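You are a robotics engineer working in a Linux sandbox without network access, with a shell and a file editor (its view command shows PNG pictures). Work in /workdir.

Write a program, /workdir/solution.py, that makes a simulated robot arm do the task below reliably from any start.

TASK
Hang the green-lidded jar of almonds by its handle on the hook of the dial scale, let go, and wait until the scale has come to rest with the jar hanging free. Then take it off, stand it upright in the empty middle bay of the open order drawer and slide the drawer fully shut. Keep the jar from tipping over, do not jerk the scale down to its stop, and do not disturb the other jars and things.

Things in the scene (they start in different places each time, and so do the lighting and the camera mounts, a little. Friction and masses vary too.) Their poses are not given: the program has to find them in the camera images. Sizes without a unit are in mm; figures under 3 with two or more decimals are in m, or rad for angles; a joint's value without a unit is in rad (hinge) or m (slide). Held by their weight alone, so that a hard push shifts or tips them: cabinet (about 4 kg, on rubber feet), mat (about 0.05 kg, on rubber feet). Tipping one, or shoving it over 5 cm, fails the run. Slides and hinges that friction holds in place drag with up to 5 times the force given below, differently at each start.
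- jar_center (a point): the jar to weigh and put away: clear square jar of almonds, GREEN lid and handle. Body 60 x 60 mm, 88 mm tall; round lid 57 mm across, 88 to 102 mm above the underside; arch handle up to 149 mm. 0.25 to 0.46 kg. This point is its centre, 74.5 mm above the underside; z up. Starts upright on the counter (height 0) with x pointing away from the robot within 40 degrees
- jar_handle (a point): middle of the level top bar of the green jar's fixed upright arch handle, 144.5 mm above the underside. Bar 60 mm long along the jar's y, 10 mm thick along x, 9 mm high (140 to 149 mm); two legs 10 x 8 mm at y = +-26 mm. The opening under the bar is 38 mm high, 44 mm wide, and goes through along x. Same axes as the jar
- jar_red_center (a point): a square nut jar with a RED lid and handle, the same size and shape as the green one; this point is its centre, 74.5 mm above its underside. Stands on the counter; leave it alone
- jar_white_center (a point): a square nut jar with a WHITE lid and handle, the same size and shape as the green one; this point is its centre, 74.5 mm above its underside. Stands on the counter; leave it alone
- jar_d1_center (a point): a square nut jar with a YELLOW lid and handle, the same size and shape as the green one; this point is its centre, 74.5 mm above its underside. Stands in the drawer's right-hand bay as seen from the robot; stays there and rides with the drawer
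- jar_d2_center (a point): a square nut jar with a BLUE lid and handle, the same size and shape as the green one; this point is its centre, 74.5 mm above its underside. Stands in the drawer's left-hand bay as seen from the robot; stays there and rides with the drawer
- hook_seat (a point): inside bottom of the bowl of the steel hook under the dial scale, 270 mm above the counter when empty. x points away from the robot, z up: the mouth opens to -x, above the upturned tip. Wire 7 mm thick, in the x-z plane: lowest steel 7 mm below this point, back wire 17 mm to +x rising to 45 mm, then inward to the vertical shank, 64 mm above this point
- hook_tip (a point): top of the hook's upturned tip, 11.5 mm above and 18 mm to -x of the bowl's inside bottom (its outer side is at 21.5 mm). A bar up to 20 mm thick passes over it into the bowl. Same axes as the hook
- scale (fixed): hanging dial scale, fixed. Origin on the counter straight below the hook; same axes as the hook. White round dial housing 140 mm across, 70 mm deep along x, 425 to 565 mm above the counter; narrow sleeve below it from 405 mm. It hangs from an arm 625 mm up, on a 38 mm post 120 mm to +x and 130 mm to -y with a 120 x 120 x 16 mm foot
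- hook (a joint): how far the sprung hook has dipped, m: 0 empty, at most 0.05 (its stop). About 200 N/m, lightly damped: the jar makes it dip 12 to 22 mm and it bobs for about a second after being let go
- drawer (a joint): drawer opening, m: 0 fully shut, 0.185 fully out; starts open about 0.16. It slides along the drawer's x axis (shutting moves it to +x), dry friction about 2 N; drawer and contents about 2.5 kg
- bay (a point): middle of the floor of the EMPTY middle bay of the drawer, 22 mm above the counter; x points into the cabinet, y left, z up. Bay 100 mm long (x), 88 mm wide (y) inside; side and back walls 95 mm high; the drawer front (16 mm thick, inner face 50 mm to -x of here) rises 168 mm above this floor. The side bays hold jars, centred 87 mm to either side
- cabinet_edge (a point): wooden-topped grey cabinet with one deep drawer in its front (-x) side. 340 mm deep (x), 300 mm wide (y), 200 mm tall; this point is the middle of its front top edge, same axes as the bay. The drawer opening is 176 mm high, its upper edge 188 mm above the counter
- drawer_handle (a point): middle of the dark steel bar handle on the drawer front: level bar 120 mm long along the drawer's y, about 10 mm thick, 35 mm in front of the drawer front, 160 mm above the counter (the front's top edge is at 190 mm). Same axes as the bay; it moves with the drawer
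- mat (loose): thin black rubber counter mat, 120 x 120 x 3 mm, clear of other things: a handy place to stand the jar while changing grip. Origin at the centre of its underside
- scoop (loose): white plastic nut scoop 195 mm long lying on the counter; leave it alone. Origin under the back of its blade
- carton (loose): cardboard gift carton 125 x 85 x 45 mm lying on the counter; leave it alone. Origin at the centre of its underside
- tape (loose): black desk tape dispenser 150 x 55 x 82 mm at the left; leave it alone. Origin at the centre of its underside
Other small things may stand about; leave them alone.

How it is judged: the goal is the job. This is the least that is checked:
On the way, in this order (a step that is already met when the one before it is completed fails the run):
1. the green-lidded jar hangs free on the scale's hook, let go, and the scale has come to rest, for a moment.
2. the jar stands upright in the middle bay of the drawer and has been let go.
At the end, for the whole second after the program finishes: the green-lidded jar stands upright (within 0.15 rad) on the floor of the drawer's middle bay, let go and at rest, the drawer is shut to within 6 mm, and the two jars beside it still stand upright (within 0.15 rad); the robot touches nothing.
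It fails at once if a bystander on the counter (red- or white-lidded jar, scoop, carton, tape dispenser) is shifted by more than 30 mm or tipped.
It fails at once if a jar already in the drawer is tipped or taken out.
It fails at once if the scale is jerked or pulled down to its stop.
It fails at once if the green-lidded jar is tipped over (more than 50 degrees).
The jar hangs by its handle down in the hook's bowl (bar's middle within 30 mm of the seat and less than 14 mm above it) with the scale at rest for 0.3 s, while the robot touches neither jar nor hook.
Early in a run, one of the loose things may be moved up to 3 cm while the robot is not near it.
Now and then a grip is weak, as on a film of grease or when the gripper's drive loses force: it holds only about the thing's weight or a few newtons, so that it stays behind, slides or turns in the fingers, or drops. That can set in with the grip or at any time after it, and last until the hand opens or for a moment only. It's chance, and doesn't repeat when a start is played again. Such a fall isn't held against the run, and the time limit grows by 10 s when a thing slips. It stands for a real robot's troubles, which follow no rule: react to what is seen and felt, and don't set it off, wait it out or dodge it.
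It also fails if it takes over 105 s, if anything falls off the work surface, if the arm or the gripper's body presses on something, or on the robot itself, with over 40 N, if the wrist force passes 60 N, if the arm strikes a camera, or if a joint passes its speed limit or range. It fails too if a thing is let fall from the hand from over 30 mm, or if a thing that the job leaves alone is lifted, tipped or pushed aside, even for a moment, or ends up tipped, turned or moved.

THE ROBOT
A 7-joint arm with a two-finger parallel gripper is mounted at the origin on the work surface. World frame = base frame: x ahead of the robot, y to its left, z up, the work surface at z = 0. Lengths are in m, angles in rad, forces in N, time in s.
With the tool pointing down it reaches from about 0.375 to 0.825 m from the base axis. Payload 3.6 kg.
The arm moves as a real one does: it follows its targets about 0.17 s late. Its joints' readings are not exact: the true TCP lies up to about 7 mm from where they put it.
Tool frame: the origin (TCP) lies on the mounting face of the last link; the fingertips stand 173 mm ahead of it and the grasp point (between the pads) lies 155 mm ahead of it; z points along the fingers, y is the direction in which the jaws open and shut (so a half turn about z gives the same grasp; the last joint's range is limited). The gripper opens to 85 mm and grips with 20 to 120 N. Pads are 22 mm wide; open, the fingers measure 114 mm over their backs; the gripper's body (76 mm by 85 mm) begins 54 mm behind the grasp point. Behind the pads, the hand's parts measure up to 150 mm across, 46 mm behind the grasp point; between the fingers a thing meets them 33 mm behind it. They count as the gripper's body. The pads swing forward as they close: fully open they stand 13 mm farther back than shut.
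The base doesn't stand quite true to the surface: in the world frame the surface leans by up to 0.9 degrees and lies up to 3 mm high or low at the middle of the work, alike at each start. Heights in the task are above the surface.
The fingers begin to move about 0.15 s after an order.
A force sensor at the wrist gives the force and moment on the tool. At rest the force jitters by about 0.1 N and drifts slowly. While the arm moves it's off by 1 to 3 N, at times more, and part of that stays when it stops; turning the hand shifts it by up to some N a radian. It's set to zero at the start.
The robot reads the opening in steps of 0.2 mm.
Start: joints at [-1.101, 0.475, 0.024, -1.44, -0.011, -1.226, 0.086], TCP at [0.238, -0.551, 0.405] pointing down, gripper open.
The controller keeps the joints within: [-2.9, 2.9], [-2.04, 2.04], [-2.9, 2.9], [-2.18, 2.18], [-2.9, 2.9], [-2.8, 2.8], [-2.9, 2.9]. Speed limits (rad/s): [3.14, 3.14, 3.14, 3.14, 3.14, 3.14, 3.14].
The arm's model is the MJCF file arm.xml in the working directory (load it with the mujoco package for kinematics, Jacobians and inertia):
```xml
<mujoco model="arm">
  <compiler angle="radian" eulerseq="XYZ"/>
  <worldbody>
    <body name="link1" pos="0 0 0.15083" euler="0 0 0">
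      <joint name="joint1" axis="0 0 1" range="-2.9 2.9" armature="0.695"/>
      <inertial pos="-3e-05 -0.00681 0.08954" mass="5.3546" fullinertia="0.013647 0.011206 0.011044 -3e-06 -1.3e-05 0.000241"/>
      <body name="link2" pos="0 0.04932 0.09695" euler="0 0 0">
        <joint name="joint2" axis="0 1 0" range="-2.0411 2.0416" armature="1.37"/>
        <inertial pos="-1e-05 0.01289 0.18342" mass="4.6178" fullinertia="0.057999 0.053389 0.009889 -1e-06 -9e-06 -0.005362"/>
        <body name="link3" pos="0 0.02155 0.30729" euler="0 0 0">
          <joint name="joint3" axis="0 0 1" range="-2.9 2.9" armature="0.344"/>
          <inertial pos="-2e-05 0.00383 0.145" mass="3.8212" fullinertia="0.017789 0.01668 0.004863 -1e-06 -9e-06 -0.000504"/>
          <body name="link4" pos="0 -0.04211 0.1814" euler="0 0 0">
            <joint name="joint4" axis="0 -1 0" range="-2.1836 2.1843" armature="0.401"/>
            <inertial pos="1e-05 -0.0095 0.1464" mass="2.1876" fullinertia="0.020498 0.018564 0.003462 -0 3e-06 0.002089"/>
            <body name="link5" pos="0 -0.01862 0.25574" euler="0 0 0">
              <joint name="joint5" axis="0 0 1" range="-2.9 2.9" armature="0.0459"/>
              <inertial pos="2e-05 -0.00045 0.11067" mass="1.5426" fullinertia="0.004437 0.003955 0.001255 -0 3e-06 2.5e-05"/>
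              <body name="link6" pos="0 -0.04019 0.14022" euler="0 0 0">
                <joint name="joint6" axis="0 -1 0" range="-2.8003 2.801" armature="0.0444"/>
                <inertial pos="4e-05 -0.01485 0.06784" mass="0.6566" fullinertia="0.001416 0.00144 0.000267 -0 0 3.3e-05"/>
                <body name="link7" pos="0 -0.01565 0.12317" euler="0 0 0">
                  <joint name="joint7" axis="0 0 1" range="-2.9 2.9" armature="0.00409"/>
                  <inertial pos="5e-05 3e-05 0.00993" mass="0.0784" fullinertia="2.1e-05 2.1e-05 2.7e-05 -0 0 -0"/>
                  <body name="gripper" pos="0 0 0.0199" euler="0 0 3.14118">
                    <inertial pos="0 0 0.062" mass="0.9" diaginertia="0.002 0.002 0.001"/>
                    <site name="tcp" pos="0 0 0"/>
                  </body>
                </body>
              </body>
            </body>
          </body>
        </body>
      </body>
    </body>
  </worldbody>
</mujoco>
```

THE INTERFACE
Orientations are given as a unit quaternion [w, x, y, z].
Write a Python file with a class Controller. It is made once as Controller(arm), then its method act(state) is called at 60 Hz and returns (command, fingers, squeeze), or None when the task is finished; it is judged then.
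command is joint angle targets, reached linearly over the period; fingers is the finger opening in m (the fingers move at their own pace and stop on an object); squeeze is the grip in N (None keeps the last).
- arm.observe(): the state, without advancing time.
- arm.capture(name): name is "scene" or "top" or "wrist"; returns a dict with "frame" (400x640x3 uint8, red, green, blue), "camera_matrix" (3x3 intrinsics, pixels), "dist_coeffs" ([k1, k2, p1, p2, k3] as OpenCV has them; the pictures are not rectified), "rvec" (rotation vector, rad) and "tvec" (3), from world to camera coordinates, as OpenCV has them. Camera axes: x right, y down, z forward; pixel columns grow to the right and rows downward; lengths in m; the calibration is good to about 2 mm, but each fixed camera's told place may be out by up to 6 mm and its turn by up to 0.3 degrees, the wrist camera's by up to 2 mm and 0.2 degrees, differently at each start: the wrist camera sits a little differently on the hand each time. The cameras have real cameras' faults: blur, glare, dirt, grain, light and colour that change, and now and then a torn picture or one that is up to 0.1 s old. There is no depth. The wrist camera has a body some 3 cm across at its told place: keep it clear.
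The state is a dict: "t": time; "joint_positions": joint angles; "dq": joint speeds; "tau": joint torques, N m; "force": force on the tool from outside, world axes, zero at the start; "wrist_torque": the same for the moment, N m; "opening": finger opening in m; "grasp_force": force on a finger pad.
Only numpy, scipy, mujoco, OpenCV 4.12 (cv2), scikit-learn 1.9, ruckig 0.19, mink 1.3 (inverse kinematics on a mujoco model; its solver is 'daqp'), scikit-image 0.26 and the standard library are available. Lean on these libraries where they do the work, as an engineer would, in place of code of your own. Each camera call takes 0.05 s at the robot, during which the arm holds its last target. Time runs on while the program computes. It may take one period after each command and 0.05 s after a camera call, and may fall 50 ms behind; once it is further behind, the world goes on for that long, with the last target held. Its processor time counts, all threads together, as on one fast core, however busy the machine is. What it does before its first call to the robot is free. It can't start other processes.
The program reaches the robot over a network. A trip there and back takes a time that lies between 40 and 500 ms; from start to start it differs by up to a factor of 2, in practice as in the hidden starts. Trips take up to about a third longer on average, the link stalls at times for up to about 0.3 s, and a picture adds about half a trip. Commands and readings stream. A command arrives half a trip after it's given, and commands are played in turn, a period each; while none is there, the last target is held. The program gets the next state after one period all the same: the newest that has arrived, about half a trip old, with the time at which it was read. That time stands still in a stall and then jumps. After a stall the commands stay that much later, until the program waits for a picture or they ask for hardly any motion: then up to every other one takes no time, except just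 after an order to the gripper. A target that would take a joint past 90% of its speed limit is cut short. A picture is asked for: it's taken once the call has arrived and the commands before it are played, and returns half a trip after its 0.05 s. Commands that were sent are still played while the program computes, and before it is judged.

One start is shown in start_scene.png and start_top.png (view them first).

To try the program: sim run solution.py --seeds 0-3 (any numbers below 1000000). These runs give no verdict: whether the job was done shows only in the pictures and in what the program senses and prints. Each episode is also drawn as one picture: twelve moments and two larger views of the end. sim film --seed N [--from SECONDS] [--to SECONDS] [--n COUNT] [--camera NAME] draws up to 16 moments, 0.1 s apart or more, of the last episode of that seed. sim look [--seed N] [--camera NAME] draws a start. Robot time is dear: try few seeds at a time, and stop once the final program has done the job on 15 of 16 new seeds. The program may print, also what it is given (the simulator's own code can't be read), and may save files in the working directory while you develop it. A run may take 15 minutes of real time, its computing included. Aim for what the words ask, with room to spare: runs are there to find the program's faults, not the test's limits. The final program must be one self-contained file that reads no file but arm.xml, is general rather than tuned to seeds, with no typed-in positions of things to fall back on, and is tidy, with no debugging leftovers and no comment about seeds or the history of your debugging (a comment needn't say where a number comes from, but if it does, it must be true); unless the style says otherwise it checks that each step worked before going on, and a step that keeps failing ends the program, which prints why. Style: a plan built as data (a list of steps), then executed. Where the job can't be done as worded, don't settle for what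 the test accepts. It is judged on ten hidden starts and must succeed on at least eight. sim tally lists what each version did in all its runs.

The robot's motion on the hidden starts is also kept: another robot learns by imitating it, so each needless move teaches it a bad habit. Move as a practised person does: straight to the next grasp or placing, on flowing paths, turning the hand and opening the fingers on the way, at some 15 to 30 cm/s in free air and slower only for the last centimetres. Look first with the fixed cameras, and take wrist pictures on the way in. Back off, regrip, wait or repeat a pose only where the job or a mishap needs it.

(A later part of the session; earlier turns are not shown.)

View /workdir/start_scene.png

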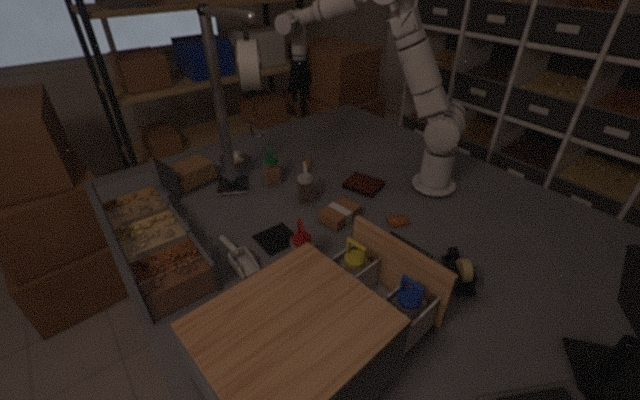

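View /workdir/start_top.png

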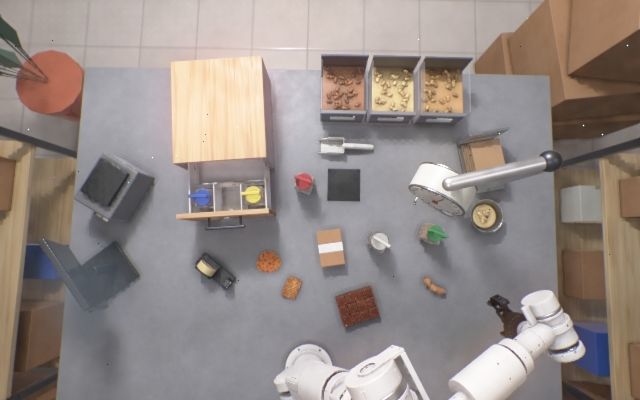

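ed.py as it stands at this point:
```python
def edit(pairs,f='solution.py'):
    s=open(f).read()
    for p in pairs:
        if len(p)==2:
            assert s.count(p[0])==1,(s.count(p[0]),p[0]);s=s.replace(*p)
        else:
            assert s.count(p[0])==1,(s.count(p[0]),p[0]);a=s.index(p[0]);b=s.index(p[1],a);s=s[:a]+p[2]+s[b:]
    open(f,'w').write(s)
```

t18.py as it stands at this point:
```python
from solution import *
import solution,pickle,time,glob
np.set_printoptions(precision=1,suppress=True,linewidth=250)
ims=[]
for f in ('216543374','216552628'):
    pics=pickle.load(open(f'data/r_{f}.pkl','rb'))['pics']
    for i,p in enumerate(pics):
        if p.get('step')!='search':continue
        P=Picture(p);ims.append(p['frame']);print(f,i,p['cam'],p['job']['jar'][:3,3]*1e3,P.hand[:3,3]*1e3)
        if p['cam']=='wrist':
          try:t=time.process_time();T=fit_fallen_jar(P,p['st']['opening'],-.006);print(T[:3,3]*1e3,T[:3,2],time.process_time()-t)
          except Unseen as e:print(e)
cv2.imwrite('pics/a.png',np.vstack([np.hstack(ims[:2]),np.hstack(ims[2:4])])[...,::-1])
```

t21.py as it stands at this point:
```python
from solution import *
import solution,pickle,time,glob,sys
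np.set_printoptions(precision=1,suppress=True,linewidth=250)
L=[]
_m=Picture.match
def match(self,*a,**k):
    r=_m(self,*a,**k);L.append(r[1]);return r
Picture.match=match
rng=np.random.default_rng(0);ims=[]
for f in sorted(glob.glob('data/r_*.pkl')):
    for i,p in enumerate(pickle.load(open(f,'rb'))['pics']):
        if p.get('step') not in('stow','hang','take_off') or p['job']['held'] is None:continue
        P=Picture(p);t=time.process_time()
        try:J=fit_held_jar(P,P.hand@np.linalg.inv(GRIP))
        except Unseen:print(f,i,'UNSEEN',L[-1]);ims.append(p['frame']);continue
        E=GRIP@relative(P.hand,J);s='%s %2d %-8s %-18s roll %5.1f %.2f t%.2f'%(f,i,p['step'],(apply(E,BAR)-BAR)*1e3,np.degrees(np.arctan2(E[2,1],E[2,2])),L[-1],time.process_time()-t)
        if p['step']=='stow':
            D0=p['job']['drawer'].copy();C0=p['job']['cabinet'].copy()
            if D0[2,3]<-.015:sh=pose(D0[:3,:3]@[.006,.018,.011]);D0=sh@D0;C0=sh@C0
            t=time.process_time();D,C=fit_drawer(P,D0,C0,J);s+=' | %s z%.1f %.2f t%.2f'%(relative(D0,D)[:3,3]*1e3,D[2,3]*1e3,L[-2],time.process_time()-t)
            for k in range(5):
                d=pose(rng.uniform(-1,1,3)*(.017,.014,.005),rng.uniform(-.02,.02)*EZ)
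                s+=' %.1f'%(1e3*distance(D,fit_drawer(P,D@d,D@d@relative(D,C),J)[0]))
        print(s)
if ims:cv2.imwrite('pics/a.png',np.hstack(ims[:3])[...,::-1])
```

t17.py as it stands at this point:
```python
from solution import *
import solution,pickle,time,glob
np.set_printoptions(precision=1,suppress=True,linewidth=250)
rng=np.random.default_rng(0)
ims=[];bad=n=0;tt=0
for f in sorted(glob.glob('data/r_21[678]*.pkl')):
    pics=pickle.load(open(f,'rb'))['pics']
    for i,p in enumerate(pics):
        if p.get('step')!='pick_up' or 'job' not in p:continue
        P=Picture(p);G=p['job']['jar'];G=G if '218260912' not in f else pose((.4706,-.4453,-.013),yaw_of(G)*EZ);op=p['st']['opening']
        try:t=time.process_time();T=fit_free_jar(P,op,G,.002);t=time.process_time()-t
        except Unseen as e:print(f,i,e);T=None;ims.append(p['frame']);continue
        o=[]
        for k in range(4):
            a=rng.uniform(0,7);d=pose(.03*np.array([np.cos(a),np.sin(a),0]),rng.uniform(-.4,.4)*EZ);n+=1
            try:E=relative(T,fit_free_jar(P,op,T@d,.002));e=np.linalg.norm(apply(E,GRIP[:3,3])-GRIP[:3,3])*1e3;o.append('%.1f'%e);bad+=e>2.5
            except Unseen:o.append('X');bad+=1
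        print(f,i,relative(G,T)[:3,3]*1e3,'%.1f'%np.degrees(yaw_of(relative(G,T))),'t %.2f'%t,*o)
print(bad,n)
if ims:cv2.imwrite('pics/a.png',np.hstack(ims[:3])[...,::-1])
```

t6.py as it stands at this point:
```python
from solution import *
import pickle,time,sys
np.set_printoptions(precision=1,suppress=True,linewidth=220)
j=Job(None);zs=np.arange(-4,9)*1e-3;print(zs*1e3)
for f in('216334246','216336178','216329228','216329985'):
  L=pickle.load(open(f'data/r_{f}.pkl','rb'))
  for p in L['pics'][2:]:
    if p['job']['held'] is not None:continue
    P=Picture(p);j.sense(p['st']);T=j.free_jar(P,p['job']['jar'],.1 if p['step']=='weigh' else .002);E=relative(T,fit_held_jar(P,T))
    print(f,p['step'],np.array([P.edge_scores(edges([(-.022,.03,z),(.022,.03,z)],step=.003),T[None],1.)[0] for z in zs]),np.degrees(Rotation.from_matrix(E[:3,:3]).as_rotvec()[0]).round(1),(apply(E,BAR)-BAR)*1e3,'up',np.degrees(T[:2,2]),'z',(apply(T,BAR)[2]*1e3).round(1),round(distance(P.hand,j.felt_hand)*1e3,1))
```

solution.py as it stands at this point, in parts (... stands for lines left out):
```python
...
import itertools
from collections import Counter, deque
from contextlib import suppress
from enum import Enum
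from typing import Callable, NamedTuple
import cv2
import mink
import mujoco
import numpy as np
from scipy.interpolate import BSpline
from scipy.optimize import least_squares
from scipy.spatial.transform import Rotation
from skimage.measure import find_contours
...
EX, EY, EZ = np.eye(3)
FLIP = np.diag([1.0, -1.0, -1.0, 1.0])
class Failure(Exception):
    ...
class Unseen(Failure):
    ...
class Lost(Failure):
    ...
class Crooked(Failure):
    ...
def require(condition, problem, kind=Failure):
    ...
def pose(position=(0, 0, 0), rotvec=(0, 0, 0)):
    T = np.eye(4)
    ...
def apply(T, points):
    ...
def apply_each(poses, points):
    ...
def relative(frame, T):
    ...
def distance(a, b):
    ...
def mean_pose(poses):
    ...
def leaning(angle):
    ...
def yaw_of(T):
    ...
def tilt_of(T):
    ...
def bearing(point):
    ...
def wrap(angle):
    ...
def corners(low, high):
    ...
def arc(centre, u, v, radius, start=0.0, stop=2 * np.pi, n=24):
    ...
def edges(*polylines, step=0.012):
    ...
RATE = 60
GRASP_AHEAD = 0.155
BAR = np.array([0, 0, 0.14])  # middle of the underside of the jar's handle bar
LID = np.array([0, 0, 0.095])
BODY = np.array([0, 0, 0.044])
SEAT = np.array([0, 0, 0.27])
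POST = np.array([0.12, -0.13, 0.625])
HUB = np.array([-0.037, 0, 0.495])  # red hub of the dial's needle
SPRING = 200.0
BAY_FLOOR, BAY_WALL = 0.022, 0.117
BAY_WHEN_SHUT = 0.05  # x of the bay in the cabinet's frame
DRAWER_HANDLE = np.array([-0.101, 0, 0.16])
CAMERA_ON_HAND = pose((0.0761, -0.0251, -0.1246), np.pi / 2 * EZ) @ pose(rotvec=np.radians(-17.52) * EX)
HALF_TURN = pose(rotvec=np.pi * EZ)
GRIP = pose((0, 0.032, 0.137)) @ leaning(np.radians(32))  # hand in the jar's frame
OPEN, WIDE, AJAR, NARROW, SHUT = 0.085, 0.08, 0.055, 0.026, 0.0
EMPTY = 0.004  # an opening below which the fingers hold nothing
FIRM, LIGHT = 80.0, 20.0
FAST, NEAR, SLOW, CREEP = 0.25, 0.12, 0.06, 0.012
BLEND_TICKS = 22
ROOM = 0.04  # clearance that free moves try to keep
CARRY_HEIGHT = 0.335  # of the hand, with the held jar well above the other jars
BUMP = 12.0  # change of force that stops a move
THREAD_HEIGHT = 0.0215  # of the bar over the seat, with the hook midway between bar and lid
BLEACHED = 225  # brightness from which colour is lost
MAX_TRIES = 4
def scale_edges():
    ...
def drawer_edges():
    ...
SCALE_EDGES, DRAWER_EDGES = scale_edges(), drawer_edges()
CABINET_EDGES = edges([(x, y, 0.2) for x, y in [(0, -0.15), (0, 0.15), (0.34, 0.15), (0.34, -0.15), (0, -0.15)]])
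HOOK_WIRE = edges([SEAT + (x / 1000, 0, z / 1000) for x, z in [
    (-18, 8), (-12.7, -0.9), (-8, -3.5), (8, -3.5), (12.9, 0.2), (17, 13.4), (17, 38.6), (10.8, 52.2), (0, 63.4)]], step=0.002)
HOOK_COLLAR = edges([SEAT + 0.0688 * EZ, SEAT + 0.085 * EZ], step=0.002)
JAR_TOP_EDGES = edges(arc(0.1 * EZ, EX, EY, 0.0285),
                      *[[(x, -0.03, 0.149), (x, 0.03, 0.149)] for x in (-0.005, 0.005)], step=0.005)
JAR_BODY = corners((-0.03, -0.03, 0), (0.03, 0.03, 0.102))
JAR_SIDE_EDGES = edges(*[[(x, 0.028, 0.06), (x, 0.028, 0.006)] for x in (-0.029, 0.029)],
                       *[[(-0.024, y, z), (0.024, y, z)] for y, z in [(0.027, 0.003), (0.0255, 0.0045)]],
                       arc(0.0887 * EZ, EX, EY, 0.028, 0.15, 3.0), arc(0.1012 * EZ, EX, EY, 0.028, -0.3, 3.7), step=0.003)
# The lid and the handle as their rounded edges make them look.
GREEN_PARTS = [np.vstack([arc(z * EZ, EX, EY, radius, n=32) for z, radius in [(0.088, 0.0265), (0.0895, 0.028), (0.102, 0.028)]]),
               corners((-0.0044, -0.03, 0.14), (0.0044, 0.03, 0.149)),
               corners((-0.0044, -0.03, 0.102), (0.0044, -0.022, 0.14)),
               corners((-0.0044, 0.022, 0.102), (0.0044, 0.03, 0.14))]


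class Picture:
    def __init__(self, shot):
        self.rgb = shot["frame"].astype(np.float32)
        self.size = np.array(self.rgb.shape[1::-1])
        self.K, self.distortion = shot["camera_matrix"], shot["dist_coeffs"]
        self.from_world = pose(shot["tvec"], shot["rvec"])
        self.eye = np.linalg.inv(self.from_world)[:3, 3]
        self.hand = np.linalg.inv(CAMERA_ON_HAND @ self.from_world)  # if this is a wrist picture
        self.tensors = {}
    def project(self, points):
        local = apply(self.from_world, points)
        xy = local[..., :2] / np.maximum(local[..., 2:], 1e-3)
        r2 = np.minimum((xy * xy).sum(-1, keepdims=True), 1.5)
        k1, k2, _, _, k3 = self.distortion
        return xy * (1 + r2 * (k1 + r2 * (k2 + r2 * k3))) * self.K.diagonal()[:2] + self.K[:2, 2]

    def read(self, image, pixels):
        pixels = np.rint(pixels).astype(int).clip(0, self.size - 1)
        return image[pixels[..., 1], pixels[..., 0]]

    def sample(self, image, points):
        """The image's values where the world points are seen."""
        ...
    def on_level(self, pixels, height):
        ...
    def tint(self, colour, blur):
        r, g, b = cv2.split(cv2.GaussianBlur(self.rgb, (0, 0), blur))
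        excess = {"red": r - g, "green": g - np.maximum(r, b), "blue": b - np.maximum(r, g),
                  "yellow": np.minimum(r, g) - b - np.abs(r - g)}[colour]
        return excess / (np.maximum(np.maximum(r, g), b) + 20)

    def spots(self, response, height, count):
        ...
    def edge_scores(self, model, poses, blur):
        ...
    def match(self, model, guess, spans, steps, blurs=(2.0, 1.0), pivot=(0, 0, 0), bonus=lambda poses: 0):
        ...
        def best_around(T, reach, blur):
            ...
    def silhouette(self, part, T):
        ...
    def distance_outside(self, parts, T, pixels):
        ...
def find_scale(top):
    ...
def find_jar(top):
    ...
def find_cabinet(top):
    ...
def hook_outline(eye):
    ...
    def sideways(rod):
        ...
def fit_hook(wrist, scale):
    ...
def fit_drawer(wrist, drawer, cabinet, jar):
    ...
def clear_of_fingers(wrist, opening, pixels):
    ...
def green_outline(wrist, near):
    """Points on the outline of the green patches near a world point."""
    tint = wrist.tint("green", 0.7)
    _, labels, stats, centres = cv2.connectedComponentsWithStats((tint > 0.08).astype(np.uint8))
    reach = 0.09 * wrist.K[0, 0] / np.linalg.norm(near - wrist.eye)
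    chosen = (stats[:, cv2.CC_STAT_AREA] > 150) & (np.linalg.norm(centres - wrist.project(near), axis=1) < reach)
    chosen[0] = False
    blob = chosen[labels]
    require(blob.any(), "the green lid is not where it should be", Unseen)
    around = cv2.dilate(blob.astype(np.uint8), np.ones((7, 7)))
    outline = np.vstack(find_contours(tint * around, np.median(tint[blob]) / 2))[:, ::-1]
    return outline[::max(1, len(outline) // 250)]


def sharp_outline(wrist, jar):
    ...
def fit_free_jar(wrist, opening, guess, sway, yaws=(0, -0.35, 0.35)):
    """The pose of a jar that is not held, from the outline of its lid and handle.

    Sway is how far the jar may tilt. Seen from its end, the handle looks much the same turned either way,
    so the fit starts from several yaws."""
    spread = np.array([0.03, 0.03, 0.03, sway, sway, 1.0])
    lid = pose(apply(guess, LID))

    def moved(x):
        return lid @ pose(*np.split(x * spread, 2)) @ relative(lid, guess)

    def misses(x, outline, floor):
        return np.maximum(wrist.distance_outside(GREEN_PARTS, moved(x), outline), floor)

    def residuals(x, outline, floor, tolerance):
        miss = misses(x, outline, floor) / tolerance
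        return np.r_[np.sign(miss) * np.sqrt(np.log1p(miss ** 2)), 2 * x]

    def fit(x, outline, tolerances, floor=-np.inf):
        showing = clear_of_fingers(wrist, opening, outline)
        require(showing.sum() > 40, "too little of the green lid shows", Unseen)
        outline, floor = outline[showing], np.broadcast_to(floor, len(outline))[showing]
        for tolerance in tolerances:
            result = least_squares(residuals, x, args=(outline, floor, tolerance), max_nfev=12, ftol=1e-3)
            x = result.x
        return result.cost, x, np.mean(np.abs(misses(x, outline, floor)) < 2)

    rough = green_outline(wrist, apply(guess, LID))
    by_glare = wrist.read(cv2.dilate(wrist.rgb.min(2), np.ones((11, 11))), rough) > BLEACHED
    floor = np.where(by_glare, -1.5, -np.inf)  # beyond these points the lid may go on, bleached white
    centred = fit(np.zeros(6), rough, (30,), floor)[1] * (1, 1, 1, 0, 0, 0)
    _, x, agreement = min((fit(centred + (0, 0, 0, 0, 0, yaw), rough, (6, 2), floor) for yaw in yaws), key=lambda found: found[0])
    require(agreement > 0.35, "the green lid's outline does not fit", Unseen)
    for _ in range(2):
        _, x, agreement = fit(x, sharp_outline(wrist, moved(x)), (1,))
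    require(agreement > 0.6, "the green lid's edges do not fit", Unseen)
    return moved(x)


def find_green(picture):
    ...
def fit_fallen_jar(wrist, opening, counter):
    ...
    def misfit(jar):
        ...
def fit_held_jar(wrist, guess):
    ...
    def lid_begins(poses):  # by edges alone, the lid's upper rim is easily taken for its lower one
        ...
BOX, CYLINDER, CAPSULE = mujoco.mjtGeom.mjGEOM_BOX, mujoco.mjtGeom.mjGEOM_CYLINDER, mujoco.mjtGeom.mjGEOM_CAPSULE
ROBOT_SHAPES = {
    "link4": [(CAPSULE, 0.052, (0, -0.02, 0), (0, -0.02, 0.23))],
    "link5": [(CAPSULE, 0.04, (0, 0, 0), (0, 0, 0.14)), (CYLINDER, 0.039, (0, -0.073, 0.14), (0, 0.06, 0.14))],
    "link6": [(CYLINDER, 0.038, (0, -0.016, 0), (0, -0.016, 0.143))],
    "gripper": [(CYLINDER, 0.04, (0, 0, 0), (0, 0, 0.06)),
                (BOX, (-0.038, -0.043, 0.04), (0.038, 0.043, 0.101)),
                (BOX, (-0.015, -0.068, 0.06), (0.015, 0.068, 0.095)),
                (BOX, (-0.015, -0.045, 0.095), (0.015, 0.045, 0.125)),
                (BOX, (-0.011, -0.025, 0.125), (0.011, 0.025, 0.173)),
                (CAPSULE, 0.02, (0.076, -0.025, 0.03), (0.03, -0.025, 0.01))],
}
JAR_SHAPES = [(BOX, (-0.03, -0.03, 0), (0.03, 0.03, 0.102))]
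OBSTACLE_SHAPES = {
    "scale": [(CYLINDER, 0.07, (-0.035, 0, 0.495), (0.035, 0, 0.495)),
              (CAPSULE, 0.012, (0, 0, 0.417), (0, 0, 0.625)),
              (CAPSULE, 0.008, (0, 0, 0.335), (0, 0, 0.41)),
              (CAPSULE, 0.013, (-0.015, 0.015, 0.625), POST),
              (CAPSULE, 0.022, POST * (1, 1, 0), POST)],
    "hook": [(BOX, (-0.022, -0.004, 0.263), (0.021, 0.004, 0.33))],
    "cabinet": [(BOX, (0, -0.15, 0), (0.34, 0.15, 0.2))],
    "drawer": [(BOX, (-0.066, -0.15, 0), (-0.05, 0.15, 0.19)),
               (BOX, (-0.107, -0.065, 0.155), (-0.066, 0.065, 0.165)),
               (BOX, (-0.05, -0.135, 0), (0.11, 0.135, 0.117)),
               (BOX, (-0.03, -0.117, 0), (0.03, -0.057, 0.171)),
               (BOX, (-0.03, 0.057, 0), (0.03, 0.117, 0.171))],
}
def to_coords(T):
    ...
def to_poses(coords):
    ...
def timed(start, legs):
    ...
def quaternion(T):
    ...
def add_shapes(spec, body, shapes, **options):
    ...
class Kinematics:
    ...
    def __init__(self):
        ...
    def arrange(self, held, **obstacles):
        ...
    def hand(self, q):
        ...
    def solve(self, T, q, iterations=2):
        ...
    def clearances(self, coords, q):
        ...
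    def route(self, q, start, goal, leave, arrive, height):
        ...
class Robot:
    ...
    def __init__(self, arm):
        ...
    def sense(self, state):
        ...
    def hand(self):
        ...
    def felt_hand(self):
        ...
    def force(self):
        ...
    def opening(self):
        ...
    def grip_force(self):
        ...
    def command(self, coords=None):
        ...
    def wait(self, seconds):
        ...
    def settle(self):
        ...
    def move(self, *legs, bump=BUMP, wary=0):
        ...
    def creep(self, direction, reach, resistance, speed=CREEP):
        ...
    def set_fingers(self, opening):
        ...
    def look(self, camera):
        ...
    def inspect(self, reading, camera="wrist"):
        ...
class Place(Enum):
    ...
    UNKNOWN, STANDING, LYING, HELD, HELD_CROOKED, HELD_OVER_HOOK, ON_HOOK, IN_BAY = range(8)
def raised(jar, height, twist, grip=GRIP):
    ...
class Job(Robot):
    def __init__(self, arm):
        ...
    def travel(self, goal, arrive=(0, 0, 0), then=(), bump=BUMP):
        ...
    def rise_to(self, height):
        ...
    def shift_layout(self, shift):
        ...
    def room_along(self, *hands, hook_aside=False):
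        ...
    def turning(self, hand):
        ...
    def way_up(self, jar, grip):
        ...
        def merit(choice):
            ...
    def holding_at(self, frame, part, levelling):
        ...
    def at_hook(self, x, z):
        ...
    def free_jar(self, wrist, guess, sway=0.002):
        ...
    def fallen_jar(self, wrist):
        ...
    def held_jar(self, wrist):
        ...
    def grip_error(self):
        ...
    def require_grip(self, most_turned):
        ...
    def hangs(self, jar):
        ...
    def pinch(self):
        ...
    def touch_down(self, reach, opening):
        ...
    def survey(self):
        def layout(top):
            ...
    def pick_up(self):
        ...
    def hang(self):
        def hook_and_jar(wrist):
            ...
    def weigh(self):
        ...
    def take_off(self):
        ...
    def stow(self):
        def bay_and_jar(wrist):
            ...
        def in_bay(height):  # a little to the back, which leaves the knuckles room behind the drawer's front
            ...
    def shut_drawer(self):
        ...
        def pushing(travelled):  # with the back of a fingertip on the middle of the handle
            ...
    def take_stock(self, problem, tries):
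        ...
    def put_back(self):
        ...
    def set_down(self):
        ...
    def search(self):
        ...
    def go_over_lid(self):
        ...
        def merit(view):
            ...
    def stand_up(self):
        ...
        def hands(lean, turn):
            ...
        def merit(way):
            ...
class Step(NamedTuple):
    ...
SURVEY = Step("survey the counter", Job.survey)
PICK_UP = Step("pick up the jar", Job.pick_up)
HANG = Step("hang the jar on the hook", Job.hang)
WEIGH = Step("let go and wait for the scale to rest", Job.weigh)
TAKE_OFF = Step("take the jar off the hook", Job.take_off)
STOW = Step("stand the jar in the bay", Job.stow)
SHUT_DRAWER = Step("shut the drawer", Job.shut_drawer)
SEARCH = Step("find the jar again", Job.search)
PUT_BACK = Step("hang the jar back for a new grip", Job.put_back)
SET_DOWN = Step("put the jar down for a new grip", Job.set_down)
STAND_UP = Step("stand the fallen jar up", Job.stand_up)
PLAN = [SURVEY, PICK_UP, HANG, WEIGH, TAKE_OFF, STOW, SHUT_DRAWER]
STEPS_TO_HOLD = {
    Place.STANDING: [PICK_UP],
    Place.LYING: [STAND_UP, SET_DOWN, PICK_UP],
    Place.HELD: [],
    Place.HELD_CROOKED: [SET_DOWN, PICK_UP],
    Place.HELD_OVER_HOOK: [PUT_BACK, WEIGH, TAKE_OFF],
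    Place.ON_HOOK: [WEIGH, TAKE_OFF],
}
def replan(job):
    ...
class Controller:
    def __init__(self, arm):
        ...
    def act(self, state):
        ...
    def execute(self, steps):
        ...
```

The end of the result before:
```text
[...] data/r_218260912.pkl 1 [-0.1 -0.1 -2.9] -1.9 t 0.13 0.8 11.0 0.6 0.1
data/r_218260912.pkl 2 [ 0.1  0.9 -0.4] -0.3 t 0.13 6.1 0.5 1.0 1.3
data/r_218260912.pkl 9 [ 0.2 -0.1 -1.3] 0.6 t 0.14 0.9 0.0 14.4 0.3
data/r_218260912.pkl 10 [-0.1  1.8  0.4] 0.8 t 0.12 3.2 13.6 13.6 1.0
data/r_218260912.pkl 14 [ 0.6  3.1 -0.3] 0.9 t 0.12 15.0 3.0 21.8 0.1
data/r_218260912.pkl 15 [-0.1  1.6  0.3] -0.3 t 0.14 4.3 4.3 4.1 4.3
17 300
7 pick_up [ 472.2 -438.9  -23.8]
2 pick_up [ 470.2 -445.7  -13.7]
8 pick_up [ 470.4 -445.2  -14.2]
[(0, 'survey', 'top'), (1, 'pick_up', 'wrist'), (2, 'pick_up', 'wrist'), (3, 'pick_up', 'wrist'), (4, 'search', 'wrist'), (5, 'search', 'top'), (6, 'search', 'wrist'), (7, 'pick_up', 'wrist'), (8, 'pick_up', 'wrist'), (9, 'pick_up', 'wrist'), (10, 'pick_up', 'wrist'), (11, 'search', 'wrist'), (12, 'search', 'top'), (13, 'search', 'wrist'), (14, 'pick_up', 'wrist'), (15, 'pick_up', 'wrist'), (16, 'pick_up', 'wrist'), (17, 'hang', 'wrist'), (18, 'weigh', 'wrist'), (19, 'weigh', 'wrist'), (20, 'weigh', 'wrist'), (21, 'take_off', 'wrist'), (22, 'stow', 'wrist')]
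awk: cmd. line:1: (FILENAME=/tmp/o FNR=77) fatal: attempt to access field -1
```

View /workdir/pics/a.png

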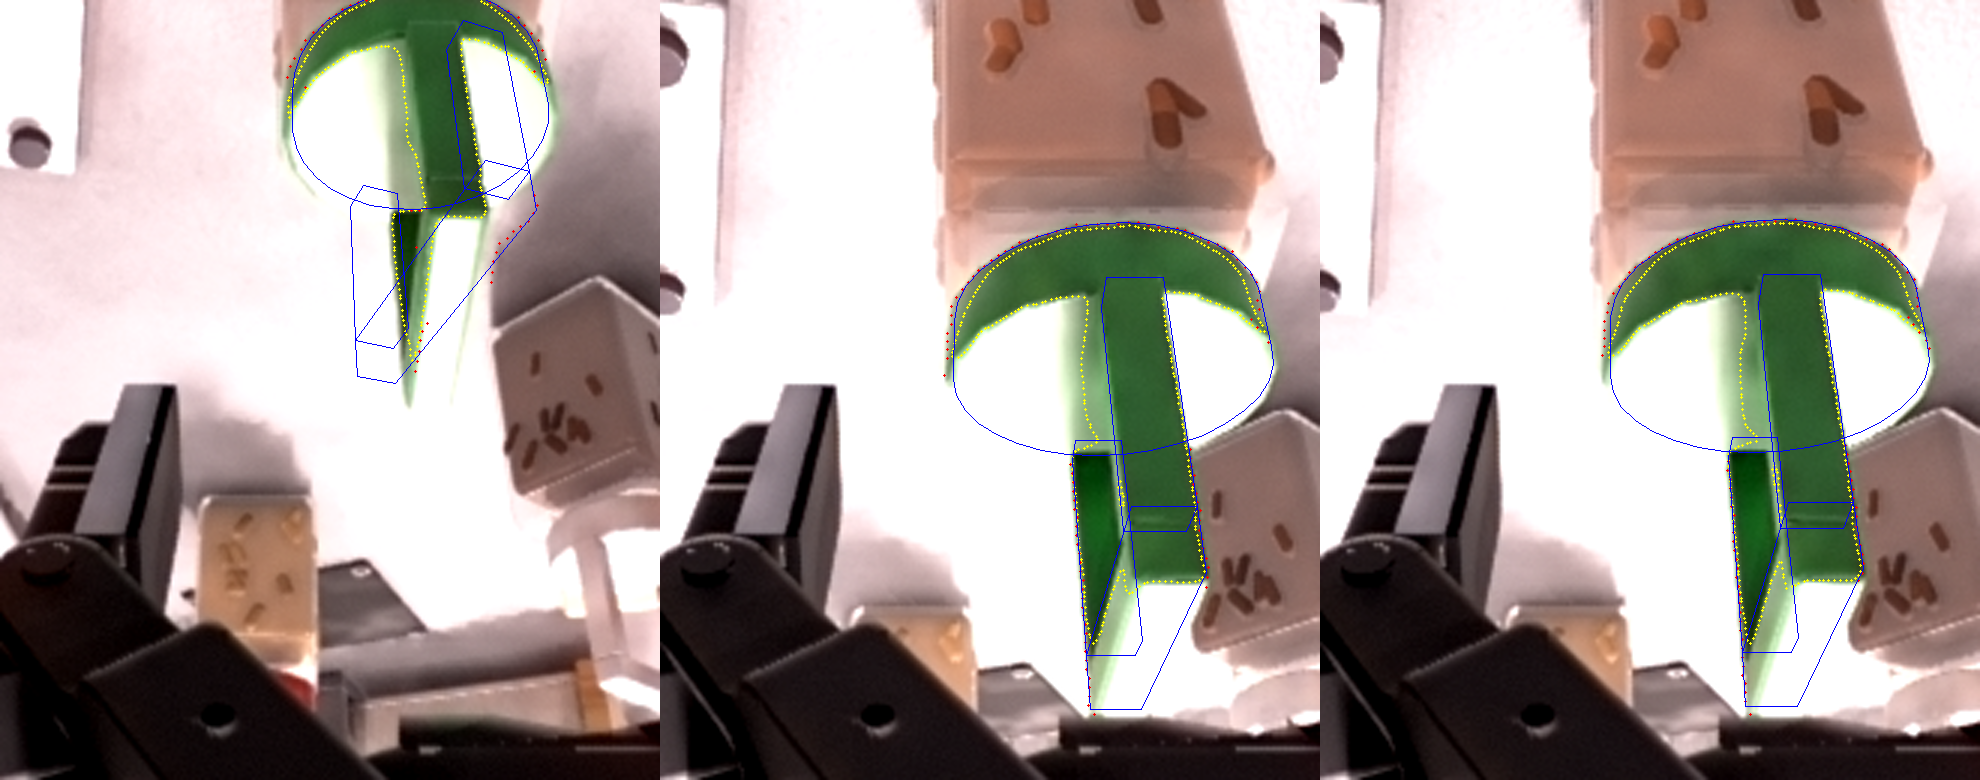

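```bash
cd /workdir && python - <<'E'
from ed import edit
edit([
('    def misses(x, outline, floor):','    require(agreement > 0.35','''    def misses(x, outline, by_glare):
        misses = wrist.distance_outside(GREEN_PARTS, moved(x), outline)
        if by_glare.any():  # where the top faces are bleached, the green ends at inner edges too
            misses[by_glare] = np.min([np.abs(wrist.distance_outside([part], moved(x), outline[by_glare]))
                                       for part in GREEN_PARTS + GREEN_TOPS], axis=0)
        return misses

    def residuals(x, outline, by_glare, tolerance):
        miss = misses(x, outline, by_glare) / tolerance
        return np.r_[np.sign(miss) * np.sqrt(np.log1p(miss ** 2)), 2 * x]

    def fit(x, outline, tolerances, glare=None):
        outline = outline[clear_of_fingers(wrist, opening, outline)]
        require(len(outline) > 40, "too little of the green lid shows", Unseen)
        by_glare = np.zeros(len(outline), bool) if glare is None else wrist.read(glare, outline)
        for tolerance in tolerances:
            result = least_squares(residuals, x, args=(outline, by_glare, tolerance), max_nfev=12, ftol=1e-3)
            x = result.x
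        return result.cost, x, np.mean(np.abs(misses(x, outline, by_glare)) < 2)

    rough = green_outline(wrist, apply(guess, LID))
    glare = cv2.dilate(wrist.rgb.min(2), np.ones((9, 9))) > BLEACHED
    centred = fit(np.zeros(6), rough, (30,))[1] * (1, 1, 1, 0, 0, 0)
    _, x, agreement = min((fit(centred + (0, 0, 0, 0, 0, yaw), rough, (6, 2), glare) for yaw in yaws), key=lambda found: found[0])
'''),
('''

class Picture:''','''
GREEN_TOPS = [part[part[:, 2] == part[:, 2].max()] for part in GREEN_PARTS[:2]]


class Picture:'''),
('''    def read(self''','''    def read(self'''),
])
edit([(')]\n\nGREEN_TOPS',')]\nGREEN_TOPS')])
E
python t17.py > /tmp/o; grep -E '218260912|X|fit|little' /tmp/o; awk 'NF>5{for(i=NF-3;i<=NF;i++)if($i+0>1.5){print;break}}' /tmp/o | grep -v 218260912; tail -1 /tmp/o
```

View /workdir/pics/a.png

```text
data/r_217566971.pkl 1 [  0.3   7.  -10.6] 1.4 t 0.14 0.1 0.1 0.0 X
data/r_217566971.pkl 3 the green lid's outline does not fit
data/r_217566971.pkl 4 [ 0.1 -0.1 -0.2] 0.2 t 0.15 X 0.1 0.1 0.1
data/r_218260912.pkl 1 [-0.   0.1 -2.5] -2.0 t 0.40 0.2 0.4 2.3 1.7
data/r_218260912.pkl 2 [ 0.3 -0.2 -1.3] -0.4 t 0.27 0.4 0.3 0.4 X
data/r_218260912.pkl 3 [ 0.4 -0.8 -1.8] -0.3 t 0.25 0.0 0.6 0.2 0.2
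data/r_218260912.pkl 7 [-0.6  1.9  0.7] 0.5 t 0.24 2.2 X 0.2 0.1
data/r_218260912.pkl 8 [ 0.5 -1.1 -2.1] -0.6 t 0.23 2.2 1.8 2.2 1.5
data/r_218260912.pkl 9 [ 0.   0.9 -0.4] 0.7 t 0.27 2.4 X 0.2 0.1
data/r_218260912.pkl 10 [-0.1  1.7  0.3] 0.8 t 0.24 0.0 0.8 X 0.1
data/r_218260912.pkl 14 [0.3 4.4 1.6] 1.3 t 0.24 0.4 0.6 2.5 0.5
data/r_218260912.pkl 15 [ 0.5 -1.5 -2.4] -0.7 t 0.26 0.1 0.1 0.1 4.6
data/r_218260912.pkl 16 [-0.1  1.3  0. ] 0.5 t 0.27 0.2 0.1 0.1 0.4
data/r_216523881.pkl 2 [27.2 -7.  -0.2] 0.4 t 0.26 11.4 0.0 0.0 0.0
8 300
```

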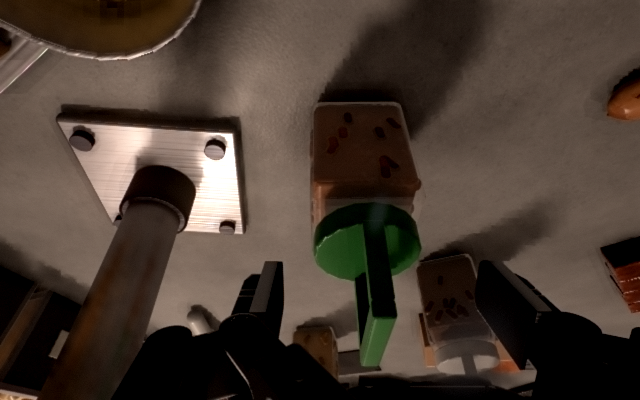

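```bash
cd /workdir && python - <<'E'
from ed import edit
edit([('np.median(tint[blob]) / 2))','min(0.11, np.median(tint[blob]) / 2)))'),('agreement > 0.35','agreement > 0.25')])
E
cp /tmp/o /tmp/o0; python t17.py > /tmp/o; grep -E '218260912|X|fit|little' /tmp/o; awk 'NF>5{for(i=NF-3;i<=NF;i++)if($i+0>1.5){print;break}}' /tmp/o | grep -v 218260912; tail -1 /tmp/o; python t18.py
cat > t25.py <<'E'
from solution import *
import pickle,glob
np.set_printoptions(precision=1,suppress=True,linewidth=250)
for f in sorted(glob.glob('data/r_21[678]*.pkl')):
    o=[]
    for p in pickle.load(open(f,'rb'))['pics']:
        if p.get('step')=='weigh':
            try:T=fit_free_jar(Picture(p),p['st']['opening'],p['job']['jar'],.1);o.append('%-20s %4.1f'%((apply(relative(p['job']['scale'],T),BAR)-SEAT)*1e3,np.degrees(tilt_of(T))))
            except Unseen as e:o.append(str(e))
    if o:print(f,*o)
E
python t25.py
```

```text
data/r_217566971.pkl 1 the green lid's outline does not fit
data/r_217566971.pkl 2 [-24.1  19.3   0.8] 0.2 t 0.15 0.0 0.1 0.0 X
data/r_218260912.pkl 1 [-0.   0.1 -2.5] -2.0 t 0.39 0.2 0.1 1.3 1.2
data/r_218260912.pkl 2 [-0.   1.7  0.3] -0.2 t 0.38 0.1 0.2 1.3 2.4
data/r_218260912.pkl 3 [ 0.1  1.3 -0. ] -0.0 t 0.36 0.6 0.9 0.8 0.8
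data/r_218260912.pkl 7 [-0.4  1.1 -0.3] 0.5 t 0.35 0.8 93.8 0.5 0.1
data/r_218260912.pkl 8 [ 0.   1.3 -0. ] -0.4 t 0.39 0.2 0.2 0.2 0.2
data/r_218260912.pkl 9 [ 0.   1.1 -0.3] 0.6 t 0.38 0.1 X 0.1 0.0
data/r_218260912.pkl 10 [-0.3  2.8  1.3] 0.9 t 0.38 0.1 0.0 0.0 0.0
data/r_218260912.pkl 14 [0.3 4.5 1.6] 1.2 t 0.39 0.6 0.1 0.6 0.2
data/r_218260912.pkl 15 [ 0.4 -1.4 -2.4] -0.7 t 0.40 3.9 3.8 3.9 2.2
data/r_218260912.pkl 16 [-0.   0.9 -0.4] 0.3 t 0.39 0.6 1.0 0.5 0.1
data/r_216336178.pkl 2 [-25.8   4.4   4.6] -0.9 t 0.15 0.9 0.1 1.0 1.8
data/r_217336860.pkl 3 [-0.1 -0.1 -0.2] 0.7 t 0.13 0.1 0.0 0.0 6.1
data/r_217566971.pkl 3 [ 0.1 -0.1 -0.2] 0.3 t 0.15 0.0 0.1 0.1 13.4
8 300
216543374 4 wrist [ 497.2 -434.    -8.4] [ 482.  -462.6  240.7]
[ 496.7 -433.4   -8.6] [-0.  0.  1.] 0.8391691539999999
216543374 5 wrist [ 497.2 -434.    -8.4] [ 531.4 -359.8  252.7]
the green lid is partly out of view
216552628 3 wrist [683.7  34.2  -3. ] [660.1  13.9 215.5]
[684.7  37.3  -4.3] [ 0. -0.  1.] 0.894227278
216552628 4 wrist [683.7  34.2  -3. ] [747.8 122.7 252.9]
the green lid is partly out of view
data/r_216329228.pkl [ -0.4   5.4 -19.1]   5.2 [ -0.4   5.9 -18.1]   0.5 [ -0.5   5.5 -19. ]   5.8
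data/r_216329985.pkl [  0.   -5.4 -24.8]   6.8 [ -0.   -5.4 -24.5]   4.0 [  0.   -6.2 -24.4]   1.7
data/r_216334246.pkl [  0.1  -4.  -16. ]   3.0 [  0.1  -4.1 -15.7]   2.0 [  0.1  -2.9 -17.4]   1.5
data/r_216336178.pkl [ -0.3  -4.8 -19.7]   3.5 [ -0.3  -3.9 -19.8]   2.2 [ -0.3  -5.4 -19. ]   0.7
data/r_216523389.pkl [ -0.2   0.5 -14. ]   0.6 [ -0.2   0.7 -14.1]   0.5 [ -0.1   0.6 -14. ]   0.5
data/r_216523881.pkl [  0.1   1.2 -18.5]   0.4 [  0.    1.2 -18.5]   0.4 [  0.    1.2 -18.5]   0.4
data/r_216538929.pkl [  0.7  -0.3 -20.6]   0.5 [  0.8  -0.5 -20.8]   0.3 [  0.7  -0.4 -20.7]   0.4
data/r_216543374.pkl [  0.    0.8 -15.9]   3.2 [  0.    0.4 -15.5]   0.6 [  0.    0.8 -15.9]   3.9
data/r_216582309.pkl [-0.3  8.9 -8.8]      4.4 [  0.6   2.3 -14.8]   1.3 the green lid's edges do not fit
data/r_217331902.pkl [  0.1  -0.  -16.4]   0.6 [  0.1   0.1 -16.4]   0.7 [  0.1  -0.  -16.4]   0.2
data/r_217376502.pkl [ -0.8  -0.3 -18.8]   0.3 [ -0.8  -0.3 -18.8]   1.2 [ -0.8  -0.2 -18.9]   0.5
data/r_217560523.pkl [ -0.3   0.  -17.9]   0.3 [ -0.3  -0.1 -17.8]   0.2 [ -0.3   0.1 -17.9]   0.1
data/r_217566966.pkl [  0.3  -0.5 -20.5]   1.2 [  0.3  -0.5 -20.5]   0.6 [  0.3  -0.4 -20.5]   0.6
data/r_217566971.pkl [  0.5   0.1 -20.5]   0.2 [  0.5   0.  -20.5]   0.5 [  0.5   0.  -20.5]   0.4
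data/r_217568268.pkl [ -0.5   0.4 -20.2]   1.1 [ -0.5   0.5 -20.3]   1.0 [ -0.5   0.5 -20.3]   1.0
data/r_218230260.pkl [ -0.4   1.1 -21.6]   1.7 [ -0.4   1.2 -21.7]   1.3 [ -0.4   1.  -21.6]   0.6
data/r_218232885.pkl [ -0.2  -0.3 -17. ]   1.4 [ -0.2  -0.5 -16.9]   1.4 [ -0.2  -0.5 -16.9]   0.9
data/r_218233610.pkl [  0.2  -0.1 -20.9]   1.0 [  0.1   0.1 -21. ]   1.8 [  0.2  -0.1 -20.8]   1.1
data/r_218260912.pkl [ -0.4  -4.1 -23. ]   3.4 [ -0.4  -4.2 -23.1]   5.6 [ -0.5  -4.2 -23. ]   4.5
```

```bash
cd /workdir && cat > t26.py <<'E'
from solution import *
import pickle,sys
ims=[]
for a in sys.argv[1:]:
    f,i=a.split(':');p=pickle.load(open(f'data/r_{f}.pkl','rb'))['pics'][int(i)];P=Picture(p)
    im=(255*(p['frame']/255)**.5).astype(np.uint8);t=P.tint('green',.7)
    for q in green_outline(P,apply(p['job']['jar'],LID)):cv2.circle(im,tuple(np.rint(q).astype(int)),1,(255,0,0),-1)
    ims.append(np.hstack([im,np.repeat(np.clip(t*500,0,255).astype(np.uint8)[...,None],3,2)]))
cv2.imwrite('pics/a.png',np.vstack(ims)[...,::-1])
E
python t26.py 217566971:1 216582309:4 216582309:6
```

View /workdir/pics/a.png

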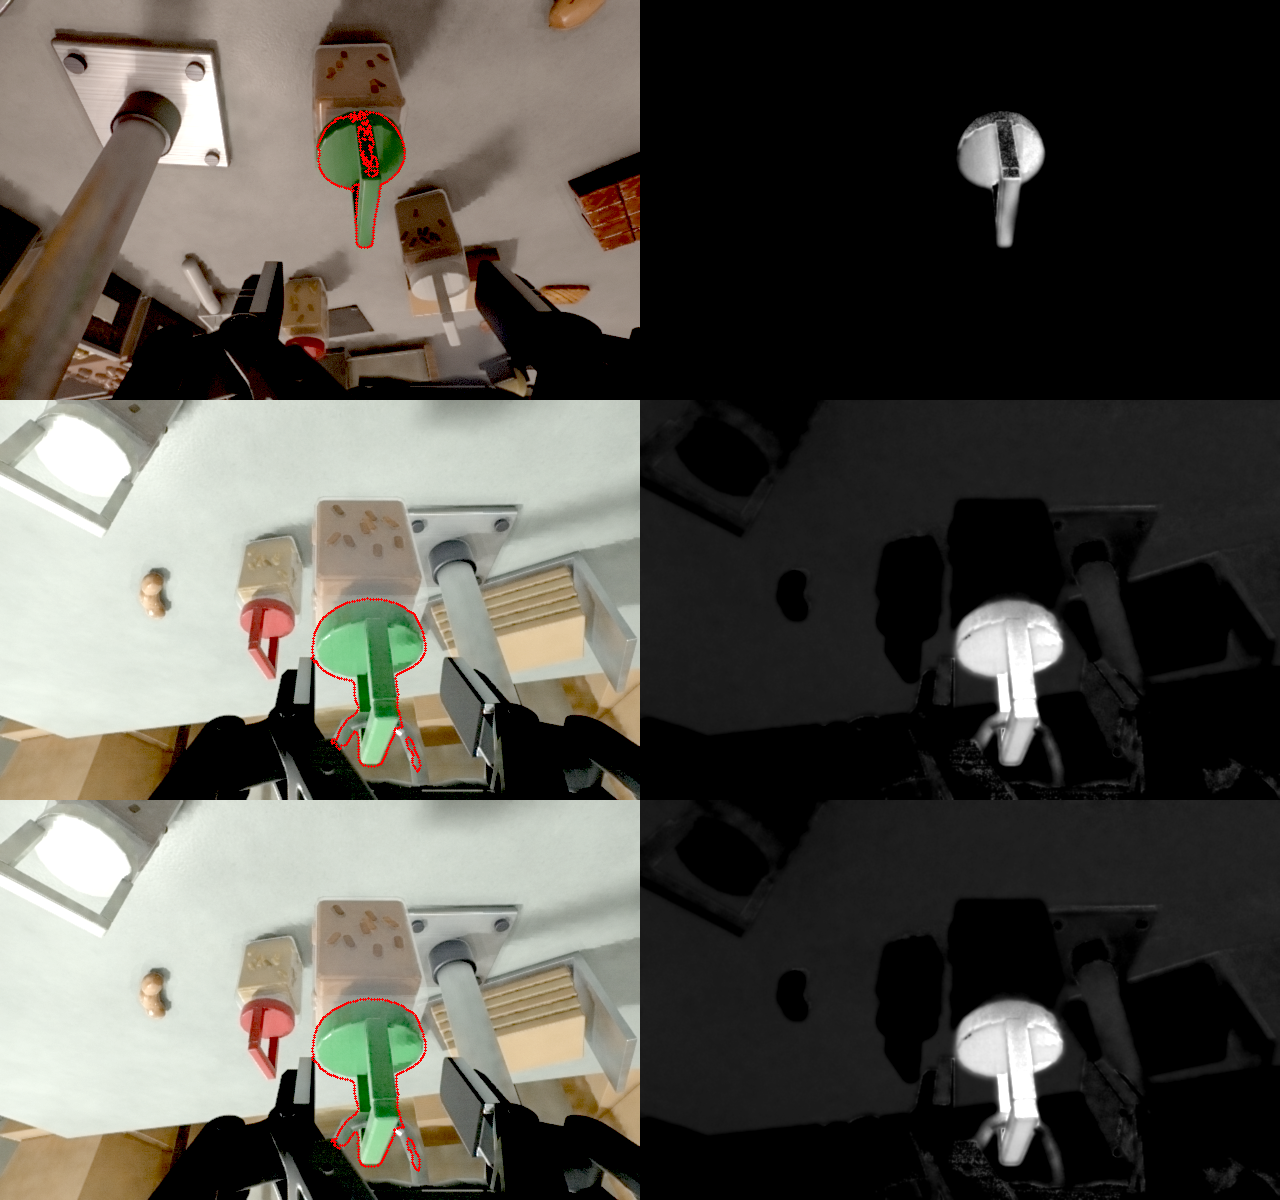

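```bash
cd /workdir && python - <<'E'
from ed import edit
edit([('min(0.11, np.median','min(0.16, np.median'),
('''    tint = wrist.tint("green", 0.7)
''','''    tint = cv2.morphologyEx(wrist.tint("green", 0.9), cv2.MORPH_CLOSE, np.ones((4, 4)).repeat(1, 0))
'''.replace('np.ones((4, 4)).repeat(1, 0)','np.ones((5, 5))')),
('''        r, g, b = cv2.split(cv2.GaussianBlur(self.rgb, (0, 0), blur))
''','''        """How much of the colour each pixel has, with the light's own cast taken out."""
        samples = self.rgb[::8, ::8].reshape(-1, 3)
        greys = samples[(samples.min(1) > 0.75 * samples.max(1)) & (samples.max(1) < BLEACHED) & (samples.min(1) > 20)]
        cast = np.median(greys / greys.mean(1, keepdims=True), axis=0) if len(greys) > 100 else 1
        r, g, b = cv2.split(cv2.GaussianBlur(self.rgb / cast, (0, 0), blur))
''')])
E
(python t17.py > /tmp/o; grep -E '218260912|X|fit|little' /tmp/o; awk 'NF>5{for(i=NF-3;i<=NF;i++)if($i+0>1.5){print;break}}' /tmp/o | grep -v 218260912; tail -1 /tmp/o) > /tmp/a &
python t25.py > /tmp/b & python t21.py > /tmp/c &
cat > t27.py <<'E'
from solution import *
import pickle,glob
np.set_printoptions(precision=3,suppress=True,linewidth=250)
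n=0
for f in sorted(glob.glob('data/r_21[678]*.pkl')):
    pics=pickle.load(open(f,'rb'))['pics'];P=Picture(pics[0]);J=pics[1]['job']
    try:j,s,(c,d)=find_jar(P),find_scale(P),find_cabinet(P);e=[distance(a,b)*1e3 for a,b in((j,J['jar']),(s,J['scale']),(c,J['cabinet']),(d,J['drawer']))];n+=1;max(e)>2 and print(f,np.array(e))
    except Unseen as e:print(f,e)
print(n)
E
python t27.py; wait; cat /tmp/a /tmp/b; grep -c . /tmp/c; grep UNS /tmp/c; awk '{for(i=1;i<NF;i++)if($i=="roll")print $(i+2)}' /tmp/c | sort | head -3
```

```text
31
data/r_217566971.pkl 1 [  0.2   7.  -10.5] 1.4 t 0.19 0.2 0.0 0.1 X
data/r_217566971.pkl 4 [ 0.1 -0.1 -0.3] 0.3 t 0.17 0.0 0.0 0.0 X
data/r_218260912.pkl 1 [-0.3  1.  -0.9] -1.6 t 0.45 3.0 9.0 0.2 3.2
data/r_218260912.pkl 2 [0.  1.3 0. ] -0.3 t 0.42 0.1 2.5 0.3 0.6
data/r_218260912.pkl 3 [0.  1.7 0.3] -0.0 t 0.40 0.5 1.1 1.4 1.1
data/r_218260912.pkl 7 [-0.6  1.6  0.3] 0.6 t 0.42 2.1 0.5 0.5 0.8
data/r_218260912.pkl 8 [ 0.   1.3 -0. ] -0.4 t 0.52 0.2 0.0 0.1 0.1
data/r_218260912.pkl 9 [-0.   1.1 -0.2] 0.6 t 0.42 0.0 0.0 0.0 0.1
data/r_218260912.pkl 10 [-0.1  1.8  0.4] 0.8 t 0.53 0.8 0.0 0.5 0.7
data/r_218260912.pkl 14 [0.2 4.8 2.1] 1.3 t 0.39 0.3 0.8 0.1 0.3
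data/r_218260912.pkl 15 [ 0.1  0.3 -0.9] -0.5 t 0.52 0.4 1.0 1.4 0.3
data/r_218260912.pkl 16 [-0.2  1.8  0.4] 0.4 t 0.54 0.5 0.9 0.7 0.3
data/r_216336178.pkl 2 [-25.8   4.4   4.6] -1.0 t 0.17 1.0 0.1 1.0 1.7
data/r_218232885.pkl 1 [-24.2  -1.2  -3.4] -0.4 t 0.21 1.8 1.6 1.6 1.6
data/r_218233610.pkl 1 [-22.8 -23.4  -1.7] 1.0 t 0.21 1.7 0.1 1.7 1.8
5 304
data/r_216329228.pkl [ -0.4   5.3 -19.2]   5.2 [ -0.4   5.7 -18.2]   0.5 [ -0.5   5.5 -19. ]   5.7
data/r_216329985.pkl [ -0.   -5.5 -24.8]   6.9 [ -0.   -5.5 -24.4]   4.0 [ -0.   -6.2 -24.4]   1.7
data/r_216334246.pkl [  0.1  -3.9 -16. ]   2.8 [  0.1  -4.2 -15.8]   2.2 [ -1.   -1.7 -16.9]   4.6
data/r_216336178.pkl [ -0.3  -4.7 -19.8]   3.6 [ -0.4  -3.9 -19.9]   2.2 [ -0.3  -5.3 -19. ]   0.7
data/r_216523389.pkl [ -0.2   0.6 -14.1]   0.6 [ -0.1   0.6 -14. ]   0.5 [ -0.2   0.6 -14. ]   0.5
data/r_216523881.pkl [  0.    1.2 -18.5]   0.4 [  0.    1.2 -18.4]   0.4 [  0.    1.2 -18.5]   0.4
data/r_216538929.pkl [  0.7  -0.4 -20.7]   0.5 [  0.7  -0.3 -20.7]   0.3 [  0.7  -0.4 -20.7]   0.4
data/r_216543374.pkl [  0.    0.8 -16. ]   3.2 [  0.    0.5 -15.7]   0.7 [  0.1   0.9 -15.9]   3.9
data/r_216582309.pkl [  0.5   0.6 -16.8]   0.4 [  0.5   0.7 -16.8]   0.5 [  0.5   0.5 -16.9]   0.5
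data/r_217331902.pkl [  0.2   0.1 -16.4]   0.6 [  0.2   0.1 -16.4]   0.6 [  0.1   0.  -16.4]   0.1
data/r_217376502.pkl [ -0.8  -0.3 -18.8]   0.3 [ -0.8  -0.2 -18.9]   1.2 [ -0.7  -0.2 -18.9]   0.4
data/r_217560523.pkl [ -0.3   0.2 -18.1]   0.4 [ -0.2   0.1 -18. ]   0.4 [ -0.3   0.1 -18.1]   0.4
data/r_217566966.pkl [  0.3  -0.5 -20.5]   1.2 [  0.3  -0.4 -20.4]   0.6 [  0.3  -0.4 -20.5]   0.6
data/r_217566971.pkl [  0.5   0.  -20.4]   0.2 [  0.4  -0.  -20.4]   0.4 [  0.4   0.  -20.4]   0.3
data/r_217568268.pkl [ -0.5   0.4 -20.2]   1.0 [ -0.5   0.4 -20.3]   1.0 [ -0.5   0.5 -20.3]   1.0
data/r_218230260.pkl [ -0.4   1.1 -21.6]   1.6 [ -0.4   1.  -21.6]   1.2 [ -0.4   1.1 -21.7]   0.7
data/r_218232885.pkl [ -0.2  -0.3 -17.1]   1.7 [ -0.2  -0.5 -16.9]   1.5 [ -0.2  -0.5 -16.9]   0.9
data/r_218233610.pkl [  0.1   0.1 -21. ]   1.0 [  0.1   0.1 -21. ]   1.7 [  0.1  -0.3 -20.6]   0.9
data/r_218260912.pkl [ -0.3  -4.4 -22.7]   3.3 [ -0.3  -4.1 -23.1]   5.4 [ -0.3  -4.2 -23.1]   4.9
80
0.63
0.63
0.64
```

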